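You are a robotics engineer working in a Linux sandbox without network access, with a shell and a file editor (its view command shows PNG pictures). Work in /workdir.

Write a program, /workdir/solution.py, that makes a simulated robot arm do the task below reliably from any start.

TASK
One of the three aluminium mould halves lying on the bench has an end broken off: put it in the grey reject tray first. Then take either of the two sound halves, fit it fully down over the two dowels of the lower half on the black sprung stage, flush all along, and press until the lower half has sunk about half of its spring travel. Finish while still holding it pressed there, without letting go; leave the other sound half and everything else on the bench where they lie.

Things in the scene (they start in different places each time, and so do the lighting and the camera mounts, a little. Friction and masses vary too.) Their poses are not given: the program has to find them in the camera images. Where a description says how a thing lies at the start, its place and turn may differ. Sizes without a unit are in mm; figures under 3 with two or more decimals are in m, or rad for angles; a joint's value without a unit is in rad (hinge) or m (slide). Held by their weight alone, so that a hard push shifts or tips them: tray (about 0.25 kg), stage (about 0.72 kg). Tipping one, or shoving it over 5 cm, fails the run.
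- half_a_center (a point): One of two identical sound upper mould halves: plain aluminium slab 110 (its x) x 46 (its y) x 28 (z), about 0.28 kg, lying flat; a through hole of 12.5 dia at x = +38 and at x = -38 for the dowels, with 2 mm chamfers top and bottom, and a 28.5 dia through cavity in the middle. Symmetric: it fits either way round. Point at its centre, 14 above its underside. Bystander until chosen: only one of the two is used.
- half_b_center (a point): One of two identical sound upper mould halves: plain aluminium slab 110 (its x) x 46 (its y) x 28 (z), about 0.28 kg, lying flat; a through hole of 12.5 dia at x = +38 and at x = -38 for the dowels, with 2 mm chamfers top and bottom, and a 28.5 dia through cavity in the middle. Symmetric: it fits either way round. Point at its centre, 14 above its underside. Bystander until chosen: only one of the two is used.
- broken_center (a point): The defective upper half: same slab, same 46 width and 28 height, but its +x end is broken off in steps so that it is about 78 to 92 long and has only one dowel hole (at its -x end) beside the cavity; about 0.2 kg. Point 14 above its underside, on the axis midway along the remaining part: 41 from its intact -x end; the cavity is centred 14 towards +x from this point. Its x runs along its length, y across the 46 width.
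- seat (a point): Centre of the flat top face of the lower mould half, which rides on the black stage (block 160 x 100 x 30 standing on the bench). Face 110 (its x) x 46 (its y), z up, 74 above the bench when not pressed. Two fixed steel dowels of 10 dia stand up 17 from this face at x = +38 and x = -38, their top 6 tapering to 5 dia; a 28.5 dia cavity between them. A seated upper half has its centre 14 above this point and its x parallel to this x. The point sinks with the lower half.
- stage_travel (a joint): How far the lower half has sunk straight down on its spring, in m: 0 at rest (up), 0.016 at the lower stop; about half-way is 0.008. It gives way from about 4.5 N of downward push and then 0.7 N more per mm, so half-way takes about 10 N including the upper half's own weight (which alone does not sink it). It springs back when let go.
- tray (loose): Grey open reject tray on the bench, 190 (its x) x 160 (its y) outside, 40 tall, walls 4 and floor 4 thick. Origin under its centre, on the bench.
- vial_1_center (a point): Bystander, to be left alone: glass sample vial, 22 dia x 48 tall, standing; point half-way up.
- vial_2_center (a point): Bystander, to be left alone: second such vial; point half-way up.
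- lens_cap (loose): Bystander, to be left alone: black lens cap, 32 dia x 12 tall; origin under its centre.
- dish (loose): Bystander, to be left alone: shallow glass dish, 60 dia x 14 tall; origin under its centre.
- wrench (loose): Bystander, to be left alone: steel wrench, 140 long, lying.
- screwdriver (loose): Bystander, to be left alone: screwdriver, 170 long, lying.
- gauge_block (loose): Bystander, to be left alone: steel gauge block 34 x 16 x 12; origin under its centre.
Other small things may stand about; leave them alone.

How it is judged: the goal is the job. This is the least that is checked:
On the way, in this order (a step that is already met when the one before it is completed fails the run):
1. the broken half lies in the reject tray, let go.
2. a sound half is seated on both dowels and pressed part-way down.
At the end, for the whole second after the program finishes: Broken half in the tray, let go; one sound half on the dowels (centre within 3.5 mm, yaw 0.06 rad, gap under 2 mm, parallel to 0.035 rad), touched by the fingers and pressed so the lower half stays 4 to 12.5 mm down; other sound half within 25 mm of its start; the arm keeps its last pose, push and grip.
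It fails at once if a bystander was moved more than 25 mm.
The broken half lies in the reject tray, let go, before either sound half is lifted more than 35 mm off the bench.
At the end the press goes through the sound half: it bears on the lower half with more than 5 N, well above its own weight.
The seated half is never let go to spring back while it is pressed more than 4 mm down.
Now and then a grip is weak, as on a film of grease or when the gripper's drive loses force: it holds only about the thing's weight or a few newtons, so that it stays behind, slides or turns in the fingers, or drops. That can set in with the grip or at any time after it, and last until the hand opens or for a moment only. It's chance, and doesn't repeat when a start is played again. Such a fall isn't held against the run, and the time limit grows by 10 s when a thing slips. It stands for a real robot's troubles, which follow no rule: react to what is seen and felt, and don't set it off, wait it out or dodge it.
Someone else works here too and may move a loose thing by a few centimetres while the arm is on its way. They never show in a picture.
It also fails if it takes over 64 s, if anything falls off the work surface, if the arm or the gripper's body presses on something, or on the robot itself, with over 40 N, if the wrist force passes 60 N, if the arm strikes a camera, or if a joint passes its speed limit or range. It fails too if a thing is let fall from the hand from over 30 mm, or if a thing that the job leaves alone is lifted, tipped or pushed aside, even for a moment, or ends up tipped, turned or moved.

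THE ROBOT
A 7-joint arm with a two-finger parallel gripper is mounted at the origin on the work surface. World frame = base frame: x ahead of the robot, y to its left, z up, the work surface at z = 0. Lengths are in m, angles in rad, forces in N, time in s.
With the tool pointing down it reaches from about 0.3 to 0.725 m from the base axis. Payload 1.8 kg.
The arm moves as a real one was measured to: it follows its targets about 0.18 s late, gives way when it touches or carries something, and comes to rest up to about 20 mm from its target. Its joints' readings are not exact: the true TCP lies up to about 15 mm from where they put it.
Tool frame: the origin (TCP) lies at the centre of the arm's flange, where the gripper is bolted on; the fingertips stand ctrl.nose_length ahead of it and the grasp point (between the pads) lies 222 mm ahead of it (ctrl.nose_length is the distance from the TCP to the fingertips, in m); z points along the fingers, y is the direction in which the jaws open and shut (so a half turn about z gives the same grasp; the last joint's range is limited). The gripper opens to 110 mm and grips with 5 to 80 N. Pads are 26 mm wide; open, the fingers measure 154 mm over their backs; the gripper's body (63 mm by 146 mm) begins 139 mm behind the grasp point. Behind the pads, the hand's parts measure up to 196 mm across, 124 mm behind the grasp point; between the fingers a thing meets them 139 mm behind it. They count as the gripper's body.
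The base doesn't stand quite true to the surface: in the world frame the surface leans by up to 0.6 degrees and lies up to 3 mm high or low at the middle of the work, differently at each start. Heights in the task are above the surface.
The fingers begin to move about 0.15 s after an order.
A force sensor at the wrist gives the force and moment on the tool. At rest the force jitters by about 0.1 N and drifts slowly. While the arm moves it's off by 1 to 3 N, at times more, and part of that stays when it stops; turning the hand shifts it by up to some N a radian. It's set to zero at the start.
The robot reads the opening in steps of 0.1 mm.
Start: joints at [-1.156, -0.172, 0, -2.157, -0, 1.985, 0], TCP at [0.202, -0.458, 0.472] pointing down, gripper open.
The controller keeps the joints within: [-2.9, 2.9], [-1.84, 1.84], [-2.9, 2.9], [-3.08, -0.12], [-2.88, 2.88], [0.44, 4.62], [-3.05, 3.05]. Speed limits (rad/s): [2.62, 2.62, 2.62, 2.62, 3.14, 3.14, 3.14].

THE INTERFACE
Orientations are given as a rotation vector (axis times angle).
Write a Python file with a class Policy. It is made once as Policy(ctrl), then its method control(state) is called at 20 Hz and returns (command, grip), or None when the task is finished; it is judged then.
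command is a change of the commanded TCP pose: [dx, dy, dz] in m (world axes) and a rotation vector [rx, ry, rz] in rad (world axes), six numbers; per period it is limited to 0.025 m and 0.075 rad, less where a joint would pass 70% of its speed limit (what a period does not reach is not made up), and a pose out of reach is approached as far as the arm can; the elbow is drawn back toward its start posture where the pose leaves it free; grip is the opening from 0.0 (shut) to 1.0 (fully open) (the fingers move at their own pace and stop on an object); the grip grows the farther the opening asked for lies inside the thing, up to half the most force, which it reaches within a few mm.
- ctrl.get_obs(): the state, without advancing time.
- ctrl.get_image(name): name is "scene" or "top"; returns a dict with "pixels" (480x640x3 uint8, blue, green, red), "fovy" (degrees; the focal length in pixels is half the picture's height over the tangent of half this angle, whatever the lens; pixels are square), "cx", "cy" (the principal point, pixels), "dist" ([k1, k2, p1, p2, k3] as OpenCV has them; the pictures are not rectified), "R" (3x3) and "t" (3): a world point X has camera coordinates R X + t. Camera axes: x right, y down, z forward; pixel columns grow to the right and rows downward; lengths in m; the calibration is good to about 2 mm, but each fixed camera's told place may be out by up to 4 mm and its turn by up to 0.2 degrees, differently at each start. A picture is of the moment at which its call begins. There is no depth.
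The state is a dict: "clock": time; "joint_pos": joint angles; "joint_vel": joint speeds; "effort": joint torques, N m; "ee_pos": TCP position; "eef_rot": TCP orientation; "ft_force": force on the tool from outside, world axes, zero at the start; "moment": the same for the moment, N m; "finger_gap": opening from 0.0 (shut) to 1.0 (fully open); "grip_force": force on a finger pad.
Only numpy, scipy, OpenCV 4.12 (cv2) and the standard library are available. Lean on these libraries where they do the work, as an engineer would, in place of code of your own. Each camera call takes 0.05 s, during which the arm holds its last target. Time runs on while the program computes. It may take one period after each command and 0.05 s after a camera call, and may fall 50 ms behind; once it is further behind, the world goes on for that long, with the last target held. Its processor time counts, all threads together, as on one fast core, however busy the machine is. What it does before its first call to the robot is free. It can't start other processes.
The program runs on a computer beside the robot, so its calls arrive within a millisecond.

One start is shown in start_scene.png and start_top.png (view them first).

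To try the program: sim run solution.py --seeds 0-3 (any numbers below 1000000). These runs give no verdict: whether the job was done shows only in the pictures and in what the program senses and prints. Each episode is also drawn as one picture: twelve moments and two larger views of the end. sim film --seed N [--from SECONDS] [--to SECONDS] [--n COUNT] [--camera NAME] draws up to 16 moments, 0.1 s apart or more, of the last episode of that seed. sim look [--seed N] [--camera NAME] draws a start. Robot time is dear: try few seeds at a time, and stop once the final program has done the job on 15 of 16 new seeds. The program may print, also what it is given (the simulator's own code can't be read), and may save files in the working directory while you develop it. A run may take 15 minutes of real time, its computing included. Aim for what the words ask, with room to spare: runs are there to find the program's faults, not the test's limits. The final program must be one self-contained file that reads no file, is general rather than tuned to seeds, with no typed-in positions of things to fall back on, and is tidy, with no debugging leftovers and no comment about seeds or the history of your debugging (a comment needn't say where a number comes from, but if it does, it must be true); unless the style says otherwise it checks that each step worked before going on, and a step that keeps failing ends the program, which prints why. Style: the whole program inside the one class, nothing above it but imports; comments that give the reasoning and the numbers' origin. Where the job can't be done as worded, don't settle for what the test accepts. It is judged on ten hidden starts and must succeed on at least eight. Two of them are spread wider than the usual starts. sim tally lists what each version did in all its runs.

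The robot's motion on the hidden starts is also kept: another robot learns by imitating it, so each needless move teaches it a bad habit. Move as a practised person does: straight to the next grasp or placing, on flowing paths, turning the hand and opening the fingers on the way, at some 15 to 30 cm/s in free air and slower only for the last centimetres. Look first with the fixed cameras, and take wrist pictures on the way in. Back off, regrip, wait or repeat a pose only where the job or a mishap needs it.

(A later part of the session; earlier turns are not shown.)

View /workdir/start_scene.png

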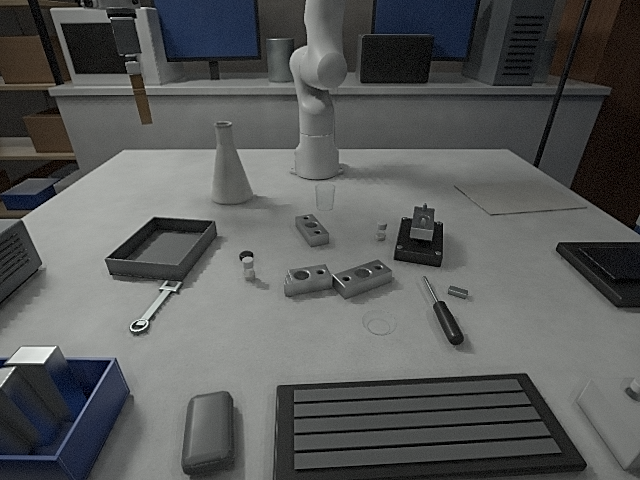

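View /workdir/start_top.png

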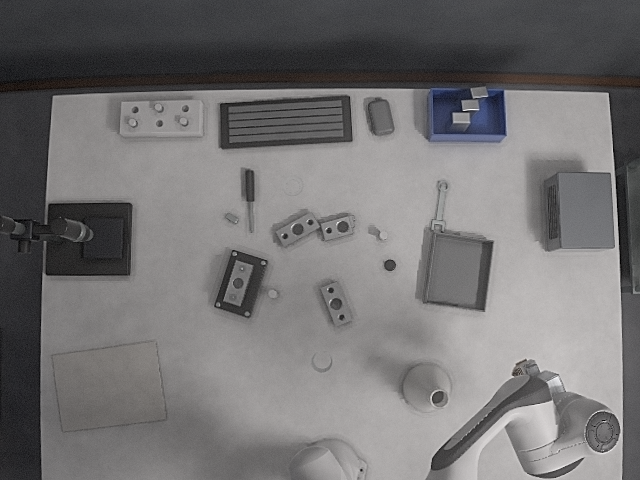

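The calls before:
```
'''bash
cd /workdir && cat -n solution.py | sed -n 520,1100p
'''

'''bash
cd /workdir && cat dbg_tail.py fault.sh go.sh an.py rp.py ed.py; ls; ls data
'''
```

```text
   520	
   521	    def wrench(self):
   522	        """Force on the tool, and moment about the fingertips."""
   523	        lever = self.nose * Rotation.from_rotvec(self.state["eef_rot"]).as_matrix()[:, 2]
   524	        return np.r_[self.force(), self.state["moment"] - np.cross(lever, self.force())]
   525	
   526	    def wait(self, seconds, until=lambda: False):
   527	        end = self.now() + seconds - 1e-3
   528	        while self.now() < end and not until():
   529	            yield
   530	
   531	    def coords(self, pose):
   532	        """A hand pose as radius, bearing and height of the fingertips, then yaw and the two tilts.
   533	
   534	        Moves are blended in these, so they curve round the base and the tall glassware beside it.
   535	        """
   536	        x, y, z, _ = pose @ [0, 0, self.nose, 1]
   537	        yaw, *tilts = Rotation.from_matrix(pose[:3, :3] * [1, -1, -1]).as_euler("zyx")
   538	        yaw = self.goal[3] + (yaw - self.goal[3] + np.pi) % (2 * np.pi) - np.pi
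   539	        return np.array([np.hypot(x, y), np.arctan2(y, x), z, yaw, *tilts])
   540	
   541	    def hand_pose(self, coords):
   542	        """The inverse of coords."""
   543	        radius, bearing, z = coords[:3]
   544	        pose = np.eye(4)
   545	        pose[:3, :3] = Rotation.from_euler("zyx", coords[3:]).as_matrix() * [1, -1, -1]
   546	        pose[:3, 3] = [radius * np.cos(bearing), radius * np.sin(bearing), z] - self.nose * pose[:3, 2]
   547	        return pose
   548	
   549	    @staticmethod
   550	    def apart(a, b):
   551	        """Horizontal distance between two sets of coords."""
   552	        return np.hypot(a[0] - b[0], (a[1] - b[1]) * (a[0] + b[0]) / 2)
   553	
   554	    def here(self):
   555	        return self.coords(self.pose("hand"))
   556	
   557	    def planned(self):
   558	        """Where the plan is now: the goal, less what is left of each stroke. Strokes overlap, so paths flow."""
   559	        now = self.now()
   560	        self.strokes = [(start, time, change) for start, time, change in self.strokes if now < start + time]
   561	        return self.goal - sum(change * (1 + np.cos(np.pi * (now - start) / time)) / 2
   562	                               for start, time, change in self.strokes)
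   563	
   564	    def steer(self, goal, axes, least=0.35):
   565	        """Add a cosine-shaped stroke that takes the given axes to a new goal; returns the time it takes."""
   566	        change = np.zeros(6)
   567	        change[axes] = (goal - self.goal)[axes]
   568	        length = np.hypot(self.apart(self.goal, self.goal + change), change[2])
   569	        time = max(np.pi / 2 * length / self.SPEED, np.pi / 2 * np.abs(change[3:]).max() / self.SPIN,
   570	                   np.pi * np.sqrt(length / 2 / self.ACCEL), least)
   571	        self.strokes.append((self.now(), time, change))
   572	        self.goal = self.goal + change
   573	        return time
   574	
   575	    def go_height(self, z, least=0.35):
   576	        self.steer(np.full(6, z), [2], least)
   577	
   578	    def stop_at_height(self, z):
   579	        """Drop what is left of the vertical plan."""
   580	        self.strokes = [(start, time, change * [1, 1, 0, 1, 1, 1]) for start, time, change in self.strokes]
   581	        self.goal[2] = z
   582	
   583	    def halt(self):
   584	        self.goal, self.strokes = self.planned(), []
   585	
   586	    def servo(self):
   587	        """The command that makes the true hand follow the plan.
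   588	
   589	        The seen error of the joint readings is eased in. Joint friction would leave the fingertips
   590	        some 5 mm short, so the target leans ahead by nearly the stretch that each joint needs to
   591	        break free, and the rest is integrated away. In contact only the tilts are corrected, so as
   592	        not to fight what is touched.
   593	        """
   594	        now, links = self.now(), self.links(self.state["joint_pos"])
   595	        read, dt = self.coords(links[-1]), min(now - self.history[-1][0], 0.15)
   596	        self.misread += (self.here() - read - self.misread) * dt / 0.2
   597	        wanted = self.planned() - self.misread
   598	        self.history = self.history[-20:] + [(now, *wanted)]
   599	        times, *columns = np.transpose(self.history)
   600	        due, recent = (np.array([np.interp(now - ago, times, column) for ago, column in zip(lags, columns)])
   601	                       for lags in (self.LAG, [0.15] * 6))
   602	        if self.touching:
   603	            due[:4] = read[:4]
   604	        axes = links[:, :3, 2]
   605	        jacobian = np.vstack([np.cross(axes, links[-1, :3, 3] - links[:, :3, 3]).T, axes.T])
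   606	        inverse = np.linalg.pinv(jacobian)
   607	        # The way each joint has to go: with the plan, towards where the hand is due, and with the
   608	        # controller's slow drawing back of the elbow (joint 3).
   609	        speeds = inverse @ (self.twist(self.hand_pose(recent), self.hand_pose(wanted)) / 0.15
   610	                            + 3 * self.twist(links[-1], self.hand_pose(due)))
   611	        speeds -= 0.35 * self.state["joint_pos"][2] * (np.eye(7) - inverse @ jacobian)[2]
   612	        stiffness = np.diag(self.JOINT_STIFFNESS) + jacobian.T @ np.diag(self.TOOL_STIFFNESS) @ jacobian
   613	        lean = jacobian @ np.linalg.solve(stiffness, 0.95 * self.FRICTION * np.tanh(speeds / 0.012))
   614	        # Large errors, and those of an axis that is moving fast, come from lag and must not wind the trim up.
   615	        limit = np.array([0.004, 0.007, 0.004, 0.015, 0.015, 0.015])
   616	        error = np.clip(due - read, -limit, limit)
   617	        calm = 1 / (1 + np.square((wanted - recent) / 0.03))
   618	        self.trim = np.clip(self.trim + 1.1 * dt * calm * error, -4 * limit, 4 * limit)
   619	        command = self.twist(self.sent, self.moved(self.hand_pose(wanted + self.trim + 0.3 * error), lean))
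   620	        # Stay within the limits per period, so that the sum of the commands is known exactly.
   621	        command /= max(1, np.linalg.norm(command[:3]) / 0.0249, np.linalg.norm(command[3:]) / 0.0749)
   622	        self.sent = self.moved(self.sent, command)
   623	        return command
   624	
   625	    # ---------------------------------------------------------------- poses and the estimate
   626	
   627	    @staticmethod
   628	    def offset(x, z):
   629	        pose = np.eye(4)
   630	        pose[[0, 2], 3] = x, z
   631	        return pose
   632	
   633	    @staticmethod
   634	    def yaw(pose):
   635	        return np.arctan2(pose[1, 0], pose[0, 0])
   636	
   637	    @staticmethod
   638	    def twist(a, b):
   639	        """Shift and turn, in world axes, from pose a to pose b."""
   640	        return np.r_[b[:3, 3] - a[:3, 3], Rotation.from_matrix(b[:3, :3] @ a[:3, :3].T).as_rotvec()]
   641	
   642	    @staticmethod
   643	    def moved(pose, twist):
   644	        pose = pose.copy()
   645	        pose[:3, :3] = Rotation.from_rotvec(twist[3:]).as_matrix() @ pose[:3, :3]
   646	        pose[:3, 3] += twist[:3]
   647	        return pose
   648	
   649	    @staticmethod
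   650	    def links(joints):
   651	        """Frames of the seven joints, the last at the flange (Franka's DH table, twists in quarter turns)."""
   652	        frame, frames = np.eye(4), []
   653	        for a, d, sa, q in zip([0, 0, 0, 0.0825, -0.0825, 0, 0.088], [0.333, 0, 0.316, 0, 0.384, 0, 0.107],
   654	                               [0, -1, 1, 1, -1, 1, 1], joints):
   655	            c, s, ca = np.cos(q), np.sin(q), 1 - abs(sa)
   656	            frame = frame @ [[c, -s, 0, a], [s * ca, c * ca, -sa, -sa * d], [s * sa, c * sa, ca, ca * d], [0, 0, 0, 1]]
   657	            frames.append(frame)
   658	        return np.array(frames)
   659	
   660	    def bench_z(self, x, px, py):
   661	        """Height of the bench, reckoned from about the middle of the arm's reach."""
   662	        height, along, across = np.moveaxis(x[..., None, self.SLOT["bench"]], -1, 0)
   663	        return height + along * (px - 0.55) + across * py
   664	
   665	    def to_world(self, name, points, x, links=None):
   666	        """World positions of points on a body, for one estimate x or a stack of them."""
   667	        points = np.array(points, float).reshape(-1, 3)
   668	        if name == "held":
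   669	            slip = x[..., None, self.SLOT["held"]]
   670	            points = points + slip[..., :3] + np.cross(slip[..., 3:], points - [0, 0, self.HALF[2] / 2])
   671	            points = points @ self.in_hand[:3, :3].T + self.in_hand[:3, 3]
   672	        if name in ("hand", "held"):
   673	            links = self.links(self.state["joint_pos"]) if links is None else links
   674	            axes, offsets = links[:, :3, 2], x[..., None, self.SLOT["joints"]]
   675	            points = points @ links[-1, :3, :3].T + links[-1, :3, 3]
   676	            return points + np.cross(offsets @ axes, points) - offsets @ np.cross(axes, links[:, :3, 3])
   677	        px, py, yaw = np.moveaxis(x[..., None, self.SLOT[name]], -1, 0)
   678	        _, along, across = np.moveaxis(x[..., None, self.SLOT["bench"]], -1, 0)
   679	        wx = px + np.cos(yaw) * points[:, 0] - np.sin(yaw) * points[:, 1]
   680	        wy = py + np.sin(yaw) * points[:, 0] + np.cos(yaw) * points[:, 1]
   681	        up = points[:, 2] + self.raised.get(name, 0)
   682	        return np.stack([wx - along * up, wy - across * up, self.bench_z(x, wx, wy) + up], -1)
   683	
   684	    def pose(self, name, links=None):
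   685	        """A body's pose as a 4 x 4 matrix."""
   686	        points = self.to_world(name, np.vstack([np.zeros(3), np.eye(3)]), self.x, links)
   687	        pose = np.eye(4)
   688	        pose[:3, :3], pose[:3, 3] = Rotation.from_matrix((points[1:] - points[0]).T).as_matrix(), points[0]
   689	        return pose
   690	
   691	    def forget(self, name, value, sigma):
   692	        """Start one part of the estimate afresh."""
   693	        slot = self.SLOT[name]
   694	        self.x[slot] = value
   695	        self.cov[slot, :] = self.cov[:, slot] = 0
   696	        self.loosen(name, sigma)
   697	
   698	    def loosen(self, name, sigma):
   699	        slot = self.SLOT[name]
   700	        self.cov[slot, slot] += np.diag(np.square(sigma))
   701	
   702	    def update(self, misfit, sigma):
   703	        """Kalman update that draws misfit(x) towards zero. A misfit of over six sigma is refused."""
   704	        step = 1e-5
   705	        values = misfit(self.x + np.vstack([np.zeros(len(self.x)), step * np.eye(len(self.x))]))
   706	        values = values.reshape(len(values), -1)
   707	        error, slope = values[0], (values[1:] - values[0]).T / step
   708	        spread = slope @ self.cov @ slope.T + sigma ** 2 * np.eye(len(error))
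   709	        self.surprise = np.sqrt(error @ np.linalg.solve(spread, error))
   710	        if error @ np.linalg.solve(spread, error) > 6 ** 2:
   711	            return False
   712	        gain = np.linalg.solve(spread, slope @ self.cov).T
   713	        self.x = self.x - gain @ error
   714	        self.cov = self.cov - gain @ spread @ gain.T
   715	        return True
   716	
   717	    # ---------------------------------------------------------------- shapes
   718	
   719	    @staticmethod
   720	    def line(a, b, trust=1.0):
   721	        """A straight edge, cut into runs of about 25 mm since what lies behind it may change.
   722	
   723	        A run is (7 points, sign, trust): sign -1 says that it is darker on its left, 0 that this is
   724	        unknown; trust is its weight in the fine part of a fit.
   725	        """
   726	        a, b = np.array(a, float), np.array(b, float)
   727	        cuts = np.linspace(a, b, max(1, round(np.linalg.norm(b - a) / 0.025)) + 1)
   728	        return [(np.linspace(p, q, 7), 0, trust) for p, q in zip(cuts, cuts[1:])]
   729	
   730	    @staticmethod
   731	    def ring(x, z, radius):
   732	        """The rim of a dark disc, as four runs going anticlockwise."""
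   733	        turns = np.linspace(0, np.pi / 2, 7) + np.arange(4)[:, None] * np.pi / 2
   734	        return [(np.c_[x + radius * np.cos(t), radius * np.sin(t), np.full(7, z)], -1, 1.0) for t in turns]
   735	
   736	    def block(self, lo, hi, trust=1.0, open_end=False):
   737	        """The edges of a box; with open_end, without those of its +x face."""
   738	        corners = itertools.product(*zip(lo, hi))
   739	        return [run for a, b in itertools.combinations(corners, 2)
   740	                if np.count_nonzero(np.subtract(a, b)) == 1 and not (open_end and a[0] == b[0] == hi[0])
   741	                for run in self.line(a, b, trust)]
   742	
   743	    def make_shapes(self):
   744	        """Per thing: edges to look for, solid boxes that hide edges, and the height of most of its edges.
   745	
   746	        Origins lie under the centres. The first box is the footprint.
   747	        """
   748	        x, y, z = self.HALF * [0.5, 0.5, 1]
   749	        slab, stump = ([-x, -y, 0], [x, y, z]), ([-0.041, -y, 0], [0.037, y, z])
   750	        base = ([-0.08, -0.05, 0], [0.08, 0.05, 0.03])
   751	        lower = ([-x, -y, self.SEAT_Z - self.LOWER_THICK], [x, y, self.SEAT_Z])
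   752	        outside, inside = ([-0.095, -0.08, 0], [0.095, 0.08, 0.04]), ([-0.091, -0.076, 0.004], [0.091, 0.076, 0.04])
   753	        walls = [([-0.095, -0.08, 0], [0.095, 0.08, self.TRAY_FLOOR])]
   754	        walls += [([-0.095, c - 0.002, 0], [0.095, c + 0.002, 0.04]) for c in (-0.078, 0.078)]
   755	        walls += [([c - 0.002, -0.08, 0], [c + 0.002, 0.08, 0.04]) for c in (-0.093, 0.093)]
   756	
   757	        def holes(cavity, *dowel_holes):
   758	            # A dowel hole's rim is taken about half-way up its chamfer.
   759	            return self.ring(cavity, z, 0.01425) + [run for c in dowel_holes for run in self.ring(c, z, 0.007)]
   760	
   761	        def shape(runs, boxes, top):
   762	            return SimpleNamespace(runs=runs, boxes=boxes, top=top)
   763	
   764	        sound = shape(self.block(*slab) + holes(0, -self.HOLE_X, self.HOLE_X), [slab], z)
   765	        # The black block's edges show a little inside their true place, so they get little trust.
   766	        return {"half_a": sound, "half_b": sound,
   767	                "broken": shape(self.block(*stump, open_end=True) + holes(0.014, -0.024), [stump], z),
   768	                "stage": shape(self.block(*base, trust=0.15) + self.block(*lower), [base, lower], self.SEAT_Z - 0.01),
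   769	                "tray": shape(self.block(*outside) + self.block(*inside), walls, 0.03),
   770	                "hand": shape([run for run in self.block(*self.BODY) if run[0][:, 2].max() > self.BODY[0][2]], [], 0)}
   771	
   772	    def hand_boxes(self, gap):
   773	        """Boxes that enclose the gripper's body and, in three steps each, its fingers."""
   774	        boxes = [([-0.04, -0.1, -0.2], [0.04, 0.1, self.nose - self.FINGER[-1, 1]])]
< truncated lines 256-368 >
...he tray's thin grey
   888	        # walls are hard to tell from their shadows.
   889	        marks = [[end, 0, self.shapes[name].top] for end in (-0.05, 0.05)]
   890	        return self.record(pic, name, marks, motions, amounts, 1.5 if name == "tray" else 0.3)
   891	
   892	    def match_body(self, pic, name, reach, swing):
   893	        """Fit a thing on the bench within reach and swing of where it is believed to be."""
   894	        motions = [self.shift([1, 0, 0]), self.shift([0, 1, 0]), self.turn([0, 0, 1], self.pose(name)[:3, 3])]
   895	        return motions, *self.fit(pic, pic.grey, self.body_edges(pic, name), motions, [reach, reach, swing])
   896	
   897	    def see_body(self, pic, name, reach, swing):
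   898	        """Measure a thing that is known to be near its believed place, and note how clear it looks."""
   899	        motions, amounts, self.clarity[pic.name, name] = self.match_body(pic, name, reach, swing)
   900	        self.record_body(pic, name, motions, amounts)
   901	
   902	    def track(self, pic, name):
   903	        """Look at a thing again, and search 5 cm around if it has faded there. True if it is seen."""
   904	        usual = self.clarity[pic.name, name]
   905	        motions, amounts, score = self.match_body(pic, name, 0.003, 0.03)
   906	        if score < 0.8 * usual:
   907	            _, far, far_score = self.match_body(pic, name, 0.05, 0.15)
   908	            if far_score > max(1.2 * score, 0.6 * usual) and np.hypot(*far[:2]) > 0.004:
   909	                print(f"{name} has moved by {1000 * np.hypot(*far[:2]):.0f} mm.")
   910	                self.forget(name, self.x[self.SLOT[name]] + far, self.UNKNOWN)
   911	                motions, amounts, score = self.match_body(pic, name, 0.003, 0.03)
   912	        if score < 0.5 * usual:
   913	            return False
   914	        # The same view repeats the same error, which must not count as fresh proof about the cameras.
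   915	        self.loosen(name, [0.0005, 0.0005, 0.005])
   916	        if not self.record_body(pic, name, motions, amounts):
   917	            self.loosen(name, [0.01, 0.01, 0.1])
   918	            return False
   919	        return True
   920	
   921	    def see_held(self, pic):
   922	        """Measure how the half sits in the fingers, and search afresh if it has slid or turned."""
   923	        def match():
   924	            centre = self.to_world("held", [0, 0, self.HALF[2] / 2], self.x, pic.links)[0]
   925	            motions = [self.shift(pic.R[0]), self.shift(pic.R[1]), self.turn(pic.R[2], centre)]
   926	            return motions, *self.fit(pic, pic.grey, self.body_edges(pic, "held"), motions, [0.003, 0.003, 0.03])
   927	
   928	        motions, amounts, score = match()
   929	        if score < 0.75 * self.clarity[pic.name, self.holding] and self.find_slip(pic, score):
   930	            motions, amounts, score = match()
   931	        self.loosen("held", [0.0002, 0, 0.0003, 0, 0.001, 0])
   932	        if not self.record_body(pic, "held", motions, amounts):
   933	            self.loosen("held", [0.001, 0, 0.004, 0, 0.05, 0])
   934	
   935	    def find_slip(self, pic, score):
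   936	        """Try the half slid down the pads and turned about the jaw axis. True if it fits clearly better so."""
   937	        before, hand, tried = self.in_hand, self.pose("hand", pic.links), []
   938	        pads = self.offset(0, self.nose - 0.008)
   939	        motions = [self.shift(hand[:3, 2]), self.turn(hand[:3, 1], (hand @ pads)[:3, 3])]
   940	
   941	        def slipped(slide, angle):
   942	            return self.moved(pads, np.array([0, 0, slide, 0, angle, 0])) @ np.linalg.inv(pads) @ before
   943	
   944	        for angle in np.linspace(-0.5, 0.5, 5):
   945	            self.in_hand = slipped(0.006, angle)
   946	            amounts, strength = self.fit(pic, pic.grey, self.body_edges(pic, "held"), motions, [0.013, 0.12])
   947	            tried.append((strength, 0.006 + amounts[0], angle + amounts[1]))
   948	        strength, slide, angle = max(tried)
   949	        found = strength > max(1.25 * score, 0.65 * self.clarity[pic.name, self.holding])
   950	        self.in_hand = slipped(slide, angle) if found else before
   951	        if found:
   952	            print(f"{self.holding} has slid {1000 * slide:.0f} mm and turned {np.degrees(angle):.0f} degrees in the fingers.")
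   953	            self.loosen("held", [0.002, 0, 0.004, 0, 0.05, 0])
   954	        return found
   955	
   956	    def see_sunk(self, pic):
   957	        """How far the lower half's bright lower edges stand below their place at rest."""
   958	        runs, signs, trust, seen = self.body_edges(pic, "stage")
   959	        heights = np.array([run[0][:, 2] for run in self.shapes["stage"].runs])
   960	        seen &= np.isclose(heights, self.SEAT_Z - self.LOWER_THICK).all(1)[:, None]
   961	        edges = (runs - [0, 0, self.HALF_TRAVEL], signs, trust, seen)
   962	        (more,), _ = self.fit(pic, pic.grey, edges, [self.shift([0, 0, -1])], [self.HALF_TRAVEL])
   963	        return self.HALF_TRAVEL + more
   964	
   965	    def hand_edges(self, pic):
   966	        """The fingers' outlines, dark side inwards, and the lower and upright edges of the gripper's body."""
   967	        runs, hulls, count = [], [], len(self.FINGER)
   968	        for side in (-1, 1):
   969	            corners = [[x * self.FINGER_HALF_WIDTH, side * (pic.gap / 2 + thick), self.nose - up]
   970	                       for x in (-1, 1) for thick, up in self.FINGER]
   971	            corners = self.to_world("hand", corners, self.x, pic.links)
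   972	            pixels = np.float32(self.project(pic, corners, self.x))
   973	            order = cv2.convexHull(pixels, clockwise=True, returnPoints=False)[:, 0]
   974	            hulls.append(pixels[order])
   975	            # The finger's root, its last two corners, sits in a holder and gives no outline.
   976	            runs += [run[0] for a, b in zip(order, np.roll(order, -1)) if min(a % count, b % count) < count - 2
   977	                     for run in self.line(corners[a], corners[b])]
   978	        body = [run[0] for run in self.shapes["hand"].runs]
   979	        signs = [-1] * len(runs) + [0] * len(body)
   980	        runs = np.concatenate([runs, self.to_world("hand", body, self.x, pic.links).reshape(-1, 7, 3)])
   981	        middle = self.middles(runs).reshape(-1, 3)
   982	        hidden = self.hidden(pic, middle, "hand", [self.BODY])
   983	        hidden |= [max(cv2.pointPolygonTest(hull, tuple(pixel), True) for hull in hulls) > 0.1
   984	                   for pixel in self.project(pic, middle, self.x)]
   985	        if self.holding:
   986	            hidden |= self.hidden(pic, middle, "held", [np.add(self.shapes["held"].boxes[0], [[0, 0.002, 0], [0, -0.002, 0]])])
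   987	        return runs, signs, np.ones(len(runs)), ~hidden.reshape(-1, 6)
   988	
   989	    def see_hand(self, pic):
   990	        """The scene camera sees fingers and gripper body, the top camera only the dark cap on the wrist."""
   991	        # Constant joint offsets need not be the whole truth about the arm, so they may wander a little.
   992	        self.loosen("joints", [0.0002] * 7)
   993	        motions = [self.shift(pic.R[0]), self.shift(pic.R[1])]
   994	        if pic.name == "top":
   995	            marks = [[0, 0, -self.CAP_HEIGHT]]
   996	            rim = [run[0][::-1] for run in self.ring(0, -self.CAP_HEIGHT, self.CAP_RADIUS)]
   997	            runs = self.to_world("hand", rim, self.x, pic.links).reshape(-1, 7, 3)
   998	            edges = (runs, [-1] * 4, [1] * 4, np.ones((4, 6), bool))
   999	            amounts, score = self.fit(pic, pic.grey, edges, motions, [0.006 if "top" in self.locked else 0.025] * 2)
  1000	        else:
  1001	            marks = [[0, 0, 0.08], [0, 0, 0.2]]
  1002	            if "scene" not in self.locked:
  1003	                # Colour is blurred, but nothing else near the fingers is orange: good for a wide search.
  1004	                orange = pic.pixels[..., 0] - pic.pixels[..., 2]
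  1005	                amounts, _ = self.fit(pic, orange, self.hand_edges(pic), motions, [0.03, 0.03])
  1006	                self.record(pic, "hand", marks[1:], motions, amounts, 2.0)
  1007	            edges = self.hand_edges(pic)
  1008	            motions.append(self.turn(pic.R[2], edges[0].mean((0, 1))))
  1009	            # Orange is darkest, and so sharpest against the bench, in the blue channel.
  1010	            amounts, score = self.fit(pic, pic.pixels[..., 0], edges, motions, [0.005, 0.005, 0.02])
  1011	        if score > 0.8 and self.record(pic, "hand", marks, motions, amounts, 0.4):
  1012	            self.locked.add(pic.name)
  1013	        elif score > 0.8:
  1014	            self.locked.discard(pic.name)
  1015	            self.loosen("joints", [0.002] * 7)
  1016	
  1017	    # ---------------------------------------------------------------- finding things with no prior pose
  1018	
  1019	    def plan_view(self, pic, height, step):
  1020	        """Log brightness of the picture laid flat at a height, the x, y of its cells, and which to search."""
  1021	        cells = np.stack(np.meshgrid(np.arange(0.15, 0.9, step), np.arange(-0.6, 0.6, step), indexing="ij"), -1)
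  1022	        points = np.dstack([cells, self.bench_z(self.x, cells[..., 0], cells[..., 1]) + height])
  1023	        view = cv2.remap(pic.grey, np.float32(self.project(pic, points, self.x)), None, cv2.INTER_LINEAR,
  1024	                         borderMode=cv2.BORDER_REPLICATE)
  1025	        # The arm reaches from 0.3 to 0.725 m; a little more is searched, the furniture beyond is not.
  1026	        radius = np.linalg.norm(cells, axis=2)
  1027	        return np.log(view + 0.05) / 1.5, cells, (radius > 0.3) & (radius < 0.8)
  1028	
  1029	    def off_bodies(self, cells, names, margin):
  1030	        """Which cells lie clear of the footprints of the named things."""
  1031	        clear = np.ones(cells.shape[:2], bool)
  1032	        for name in names:
  1033	            pose, (lo, hi) = self.pose(name), self.shapes[name].boxes[0]
  1034	            local = (cells - pose[:2, 3]) @ pose[:2, :2]
  1035	            clear &= ((local < np.subtract(lo[:2], margin)) | (local > np.add(hi[:2], margin))).any(2)
  1036	        return clear
  1037	
  1038	    def find_pattern(self, pic, height, patches):
  1039	        """Likeness and best x, y, yaw of nested rectangles (length, width, shade) on the bright bench."""
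  1040	        step = 0.005
  1041	        view, cells, allowed = self.plan_view(pic, height, step)
  1042	        allowed &= self.off_bodies(cells, self.placed, 0.05)
  1043	        half = int(np.hypot(*patches[0][:2]) / 2 / step) + 2
  1044	        gx, gy = np.mgrid[-half:half + 1, -half:half + 1] * step
  1045	        view = cv2.copyMakeBorder(view, half, half, half, half, cv2.BORDER_REPLICATE)
  1046	        best = []
  1047	        for yaw in np.radians(np.arange(-90, 90, 10)):
  1048	            along, across = np.abs(gx * np.cos(yaw) + gy * np.sin(yaw)), np.abs(gy * np.cos(yaw) - gx * np.sin(yaw))
  1049	            pattern = np.ones(gx.shape, np.float32)
  1050	            for length, width, shade in patches:
  1051	                pattern[(along < length / 2) & (across < width / 2)] = shade
  1052	            match = cv2.matchTemplate(view, pattern, cv2.TM_CCOEFF_NORMED) * allowed
  1053	            best.append((match.max(), [*cells.reshape(-1, 2)[match.argmax()], yaw]))
  1054	        return max(best)
  1055	
  1056	    @staticmethod
  1057	    def spots(view, disc, inner, outer):
  1058	        """In a 2 mm plan view: how much darker a disc is than its ring on all four sides, as no shadow's edge is."""
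  1059	        gx, gy = np.mgrid[-11:12, -11:12] * 0.002
  1060	        radius = np.hypot(gx, gy)
  1061	        masks = [radius < disc] + [(radius > inner) & (radius < outer) & (d > radius * 0.7) for d in (gx, -gx, gy, -gy)]
  1062	        means = [cv2.filter2D(view, -1, np.float32(mask / mask.sum())) for mask in masks]
  1063	        return np.min(means[1:], axis=0) - means[0]
  1064	
  1065	    def find_halves(self, pic, known):
  1066	        """Halves by their holes: a dark cavity with a dark dowel hole 38 mm from it. The clearest first."""
  1067	        view, cells, allowed = self.plan_view(pic, self.HALF[2], 0.002)
  1068	        cavity = self.spots(view, 0.012, 0.016, 0.022) * (allowed & self.off_bodies(cells, known, 0))
  1069	        hole = cv2.dilate(self.spots(view, 0.005, 0.009, 0.015), None)
  1070	        turns, found = np.radians(np.arange(0, 360, 5)), []
  1071	        circle = self.HOLE_X / 0.002 * np.c_[np.sin(turns), np.cos(turns)]
  1072	        for i, j in np.argwhere((cavity == cv2.dilate(cavity, np.ones((11, 11)))) & (cavity > 0.05)):
  1073	            around = cv2.remap(hole, np.float32(circle + [j, i])[None], None, cv2.INTER_LINEAR)[0]
  1074	            k = (around + np.roll(around, 1) + np.roll(around, -1)).argmax()
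  1075	            found.append(SimpleNamespace(strength=min(cavity[i, j], around[k]), cavity=cells[i, j], yaw=turns[k] - np.pi,
  1076	                                         second_hole=around[k - len(turns) // 2] / max(around[k], 0.01)))
  1077	        return sorted(found, key=lambda half: -half.strength)
  1078	
  1079	    def place_half(self, name, found):
  1080	        """Start a half's estimate from a find; the broken one's cavity is 14 mm off its centre."""
  1081	        centre = found.cavity - (name == "broken") * 0.014 * np.array([np.cos(found.yaw), np.sin(found.yaw)])
  1082	        self.forget(name, [*centre, found.yaw], self.UNKNOWN)
  1083	
  1084	    def find_vials(self, pic):
  1085	        """Vials beside the halves, by the white cap's rim, which is brighter inside nearly all the way round."""
  1086	        view, cells, _ = self.plan_view(pic, self.VIAL_HEIGHT, 0.002)
  1087	        # The cap is barely brighter than the bench: the slope's direction counts, hardly its size.
  1088	        slopes = np.float32(np.gradient(view))
  1089	        slopes /= np.hypot(*slopes) + 0.02
  1090	        inward = []
  1091	        for turn in np.radians(np.arange(0, 360, 30)):
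  1092	            dx, dy = np.cos(turn), np.sin(turn)
  1093	            to_rim = np.float32([[1, 0, -dy * 0.0115 / 0.002], [0, 1, -dx * 0.0115 / 0.002]])
  1094	            inward.append(cv2.warpAffine(np.float32(-dx * slopes[0] - dy * slopes[1]), to_rim, view.shape[::-1]))
  1095	        beside = self.off_bodies(cells, self.placed, 0.008) & ~self.off_bodies(cells, self.HALVES, 0.08)
  1096	        score = np.sort(inward, axis=0)[1:8].mean(0) * beside
  1097	        # Gaps between dark things score up to about 0.4.
  1098	        peaks = (score == cv2.dilate(score, np.ones((11, 11)))) & (score > 0.42)
  1099	        return cells[peaks][np.argsort(-score[peaks])[:2]]
```

```text


import pickle as _pk, time as _tm
np.set_printoptions(precision=1, suppress=True, linewidth=200)
_Base = Policy
FAULT = None
class Policy(_Base):
    def __init__(s, ctrl):
        s.L = {'ticks': [], 'fits': [], 'ev': [], 'pics': []}
        super().__init__(ctrl)
    def ev(s, *a):
        s.L['ev'].append('%.2f ' % s.state['clock'] + ' '.join(('%.2f' % v) if isinstance(v, float) else str(v) for v in a))
    def picture(s, c, frames=1):
        st = s.ctrl.get_obs()
        p = super().picture(c, frames); p.idx = len(s.L['pics'])
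        s.L['pics'].append(dict(name=c, st=st, px=p.pixels, x=s.x, cov=s.cov.copy(), in_hand=s.in_hand, holding=s.holding, placed=list(s.placed), cam={k: getattr(p, k) for k in ('R', 't', 'fovy', 'cx', 'cy', 'dist')}))
        return p
    def fit(s, pic, signal, edges, motions, spans):
        a, sc = super().fit(pic, signal, edges, motions, spans); runs, seen = edges[0], edges[3]
        r2 = runs + sum(f(runs) * k for f, k in zip(motions, a))
        s.L['fits'].append([pic.idx, s.project(pic, (r2[:, 1:] + r2[:, :-1]) / 2, s.x)[seen], sc, None]); s._f = (a, sc)
        return a, sc
    def record(s, pic, name, *a):
        r = super().record(pic, name, *a); s.L['fits'][-1][3] = name
        s.ev('see', pic.idx, pic.name, name, s._f[0] * 1e3, 'score', s._f[1], '/', float(s.clarity.get((pic.name, name), 0)), 'surp', float(s.surprise), (s.x[22:28] * 1e3) if name == 'held' else '')
        return r
    def control(s, st):
        t = _tm.process_time()
        try: r = super().control(st)
        except Exception:
            import traceback; print(traceback.format_exc()); r = None
        if r is not None and FAULT: r = s.fault(r)
        s.L['ticks'].append(dict(st=s.state, t0=st['clock'], here=s.here(), plan=s.planned(), goal=s.goal.copy(), trim=s.trim.copy(), mis=s.misread.copy(), op=s.opening, touch=s.touching, cpu=_tm.process_time() - t))
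        if r is None:
            s.L['x'] = s.x
            s.picture('scene')
            for p in s.L['pics']: p['px'] = (p['px'] ** (1 / 1.5) * 128 + .5).astype(np.uint8)
            n = '%08d' % int(abs(s.L['pics'][0]['cam']['t'][0] * 1e10) % 1e8)
            _pk.dump(s.L, open('/workdir/data/r%s.pkl' % n, 'wb')); print('FILE', n)
        return r
    def fault(s, r):
        """Test rig only: imitate a failing grip by overriding the finger command."""
        if not hasattr(s, 'f'):
            s.f = FAULT[np.argmin([abs(s.L['pics'][0]['cam']['t'][0] - k) for k in KEYS])]; s.t0 = None; s.done = False; print('fault', s.f)
        who, when, val, grip, dur = s.f
        if s.done: return r
        if s.t0 is None and s.holding and s.holding.startswith(who):
            if not hasattr(s, 'th'): s.th = s.now()
            d = s.apart(s.here(), s.grasps('stage' if who == 'half' else 'tray')[0])
            if (when == 't' and s.now() - s.th >= val) or (when == 'd' and d < val) or (when == 'z' and d < .01 and s.here()[2] < val): s.t0 = s.now(); print('fault on at %.2f' % s.t0, s.here()[:3] * 1e3)
        if s.t0 is not None:
            if s.now() - s.t0 > dur or s.opening > .05: s.done = True
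            else: return r[0], grip / 110
        return r
#!/bin/bash
# fault.sh "seed:who,when,val,grip,dur" ...
cd /workdir; python3 - "$@" <<'P'
import sys,pickle
K=[];F=[]
for a in sys.argv[1:]:
    sd,f=a.split(':');f=f.split(',');K.append(float(pickle.load(open(f'data/s{sd}.pkl','rb'))['top'][0]['t'][0]));F.append((f[0],f[1],*map(float,f[2:])))
open('dbg.py','w').write(open('solution.py').read()+open('dbg_tail.py').read().replace('FAULT = None',f'FAULT = {F}; KEYS = {K}'))
P
S=$(for a in "$@"; do echo -n "${a%%:*},"; done)
sim run dbg.py --seeds ${S%,} > run.log; awk '/^seed [0-9]*:/{s=$2; sub(":","",s)} /FILE/{print "mv data/r"$2".pkl data/run"s".pkl"}' run.log | sh; grep -v FILE run.log
#!/bin/bash
cd /workdir; cat solution.py dbg_tail.py > dbg.py
sim run dbg.py --seeds $1 > run.log; awk '/^seed [0-9]*:/{s=$2; sub(":","",s)} /FILE/{print "mv data/r"$2".pkl data/run"s".pkl"}' run.log | sh; grep -v FILE run.log
import pickle,sys,numpy as np,cv2
np.set_printoptions(precision=1,suppress=True,linewidth=220)
L=pickle.load(open(f'data/run{sys.argv[1]}.pkl','rb'));m=sys.argv[2]
a,b=(float(sys.argv[3]),float(sys.argv[4])) if len(sys.argv)>4 else (0,99)
if 'e' in m: print('\n'.join(e for e in L['ev'] if a<=float(e.split()[0])<=b));print(L['x'][:22]*1e3)
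if 't' in m:
  for k in L['ticks'][::2 if 'h' in m else 1]:
    s=k['st']
    if a<=s['clock']<=b:print('%.2f'%s['clock'],k['here'][:4]*1e3,'g-h',(k['goal']-k['here'])*1e3,'trim',k['trim']*1e3,'F',s['ft_force'],'gap %.1f %.0f cpu %.0f'%(s['finger_gap']*110,s['grip_force'],k['cpu']*1e3))
def show(f,r=64 if "hand" in sys.argv[-1] else 48,k=3 if "hand" in sys.argv[-1] else 4):
    i,U,s,n=f; u0=np.round((U.min(0)+U.max(0))/2).astype(int)-r
    M=np.array([[k,0,-k*u0[0]+(k-1)/2],[0,k,-k*u0[1]+(k-1)/2]],float)
    im=cv2.convertScaleAbs(cv2.warpAffine(L['pics'][i]['px'],M,(2*r*k,2*r*k),flags=cv2.INTER_CUBIC),alpha=1.4)
    for u in U: cv2.circle(im,tuple(np.round(M@[*u,1]).astype(int)),1,(0,0,255),-1)
    cv2.putText(im,'%.2f %s %.2f'%(L['pics'][i]['st']['clock'],n,s),(3,15),0,.5,(0,255,0),1);return im
if 'p' in m:
    names=sys.argv[5].split(',')
    F=[show(f) for f in L['fits'] if str(f[3]) in names and a<=L['pics'][f[0]]['st']['clock']<=b and len(f[1])][-20:]
    F+=[F[0]*0]*(-len(F)%5);cv2.imwrite('pics/a.png',np.vstack([np.hstack(F[i:i+5]) for i in range(0,len(F),5)]))
import pickle,numpy as np,cv2,solution
from types import SimpleNamespace as NS
np.set_printoptions(precision=3,suppress=True,linewidth=200)
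def at(L,i):
    p=L['pics'][i];c=NS(nose_length=.2413,get_obs=lambda:p['st'],get_image=lambda n:dict(p['cam'],pixels=p['px']))
    P=solution.Policy(c);P.state=p['st'];P.x=p['x'].copy();P.cov=p['cov'].copy();P.in_hand=p['in_hand'];P.holding=p['holding'];P.placed=list(p['placed']);P.locked={'top','scene'}
    if P.holding:P.shapes['held']=P.shapes[P.holding]
    return P,P.picture(p['name'])
s=open('/workdir/solution.py').read()
def rep(a,b):
    global s
    assert s.count(a)==1,(s.count(a),a)
    s=s.replace(a,b)
def between(a,b,new):
    global s
    i=s.index(a);j=s.index(b,i);s=s[:i]+new+s[j:]
def save(): open('/workdir/solution.py','w').write(s)
an.py
arm.py
cap.log
cap.py
cop.py
data
dbg.py
dbg_tail.py
ed.py
endv.py
exp1.py
fault.sh
go.sh
mont.py
p_ctl.py
p_head.py
p_vis.py
par.npy
pics
rp.py
run.log
solution.py
start_scene.png
start_top.png
t1.py
t10.py
t11.py
t12.py
t2.py
t3.py
t4.py
t5.py
t6.py
t7.py
t8.py
t9.py
trk.py
util.py
v1.py
v2.py
v3.py
exp1.pkl
run0.pkl
run1.pkl
run10.pkl
run11.pkl
run12.pkl
run13.pkl
run14.pkl
run15.pkl
run2.pkl
run3.pkl
run4.pkl
run5.pkl
run6.pkl
run7.pkl
run8.pkl
run9.pkl
s0.pkl
s1.pkl
s10.pkl
s11.pkl
s12.pkl
s13.pkl
s14.pkl
s15.pkl
s2.pkl
s3.pkl
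s4.pkl
s5.pkl
s6.pkl
s7.pkl
s8.pkl
s9.pkl
```

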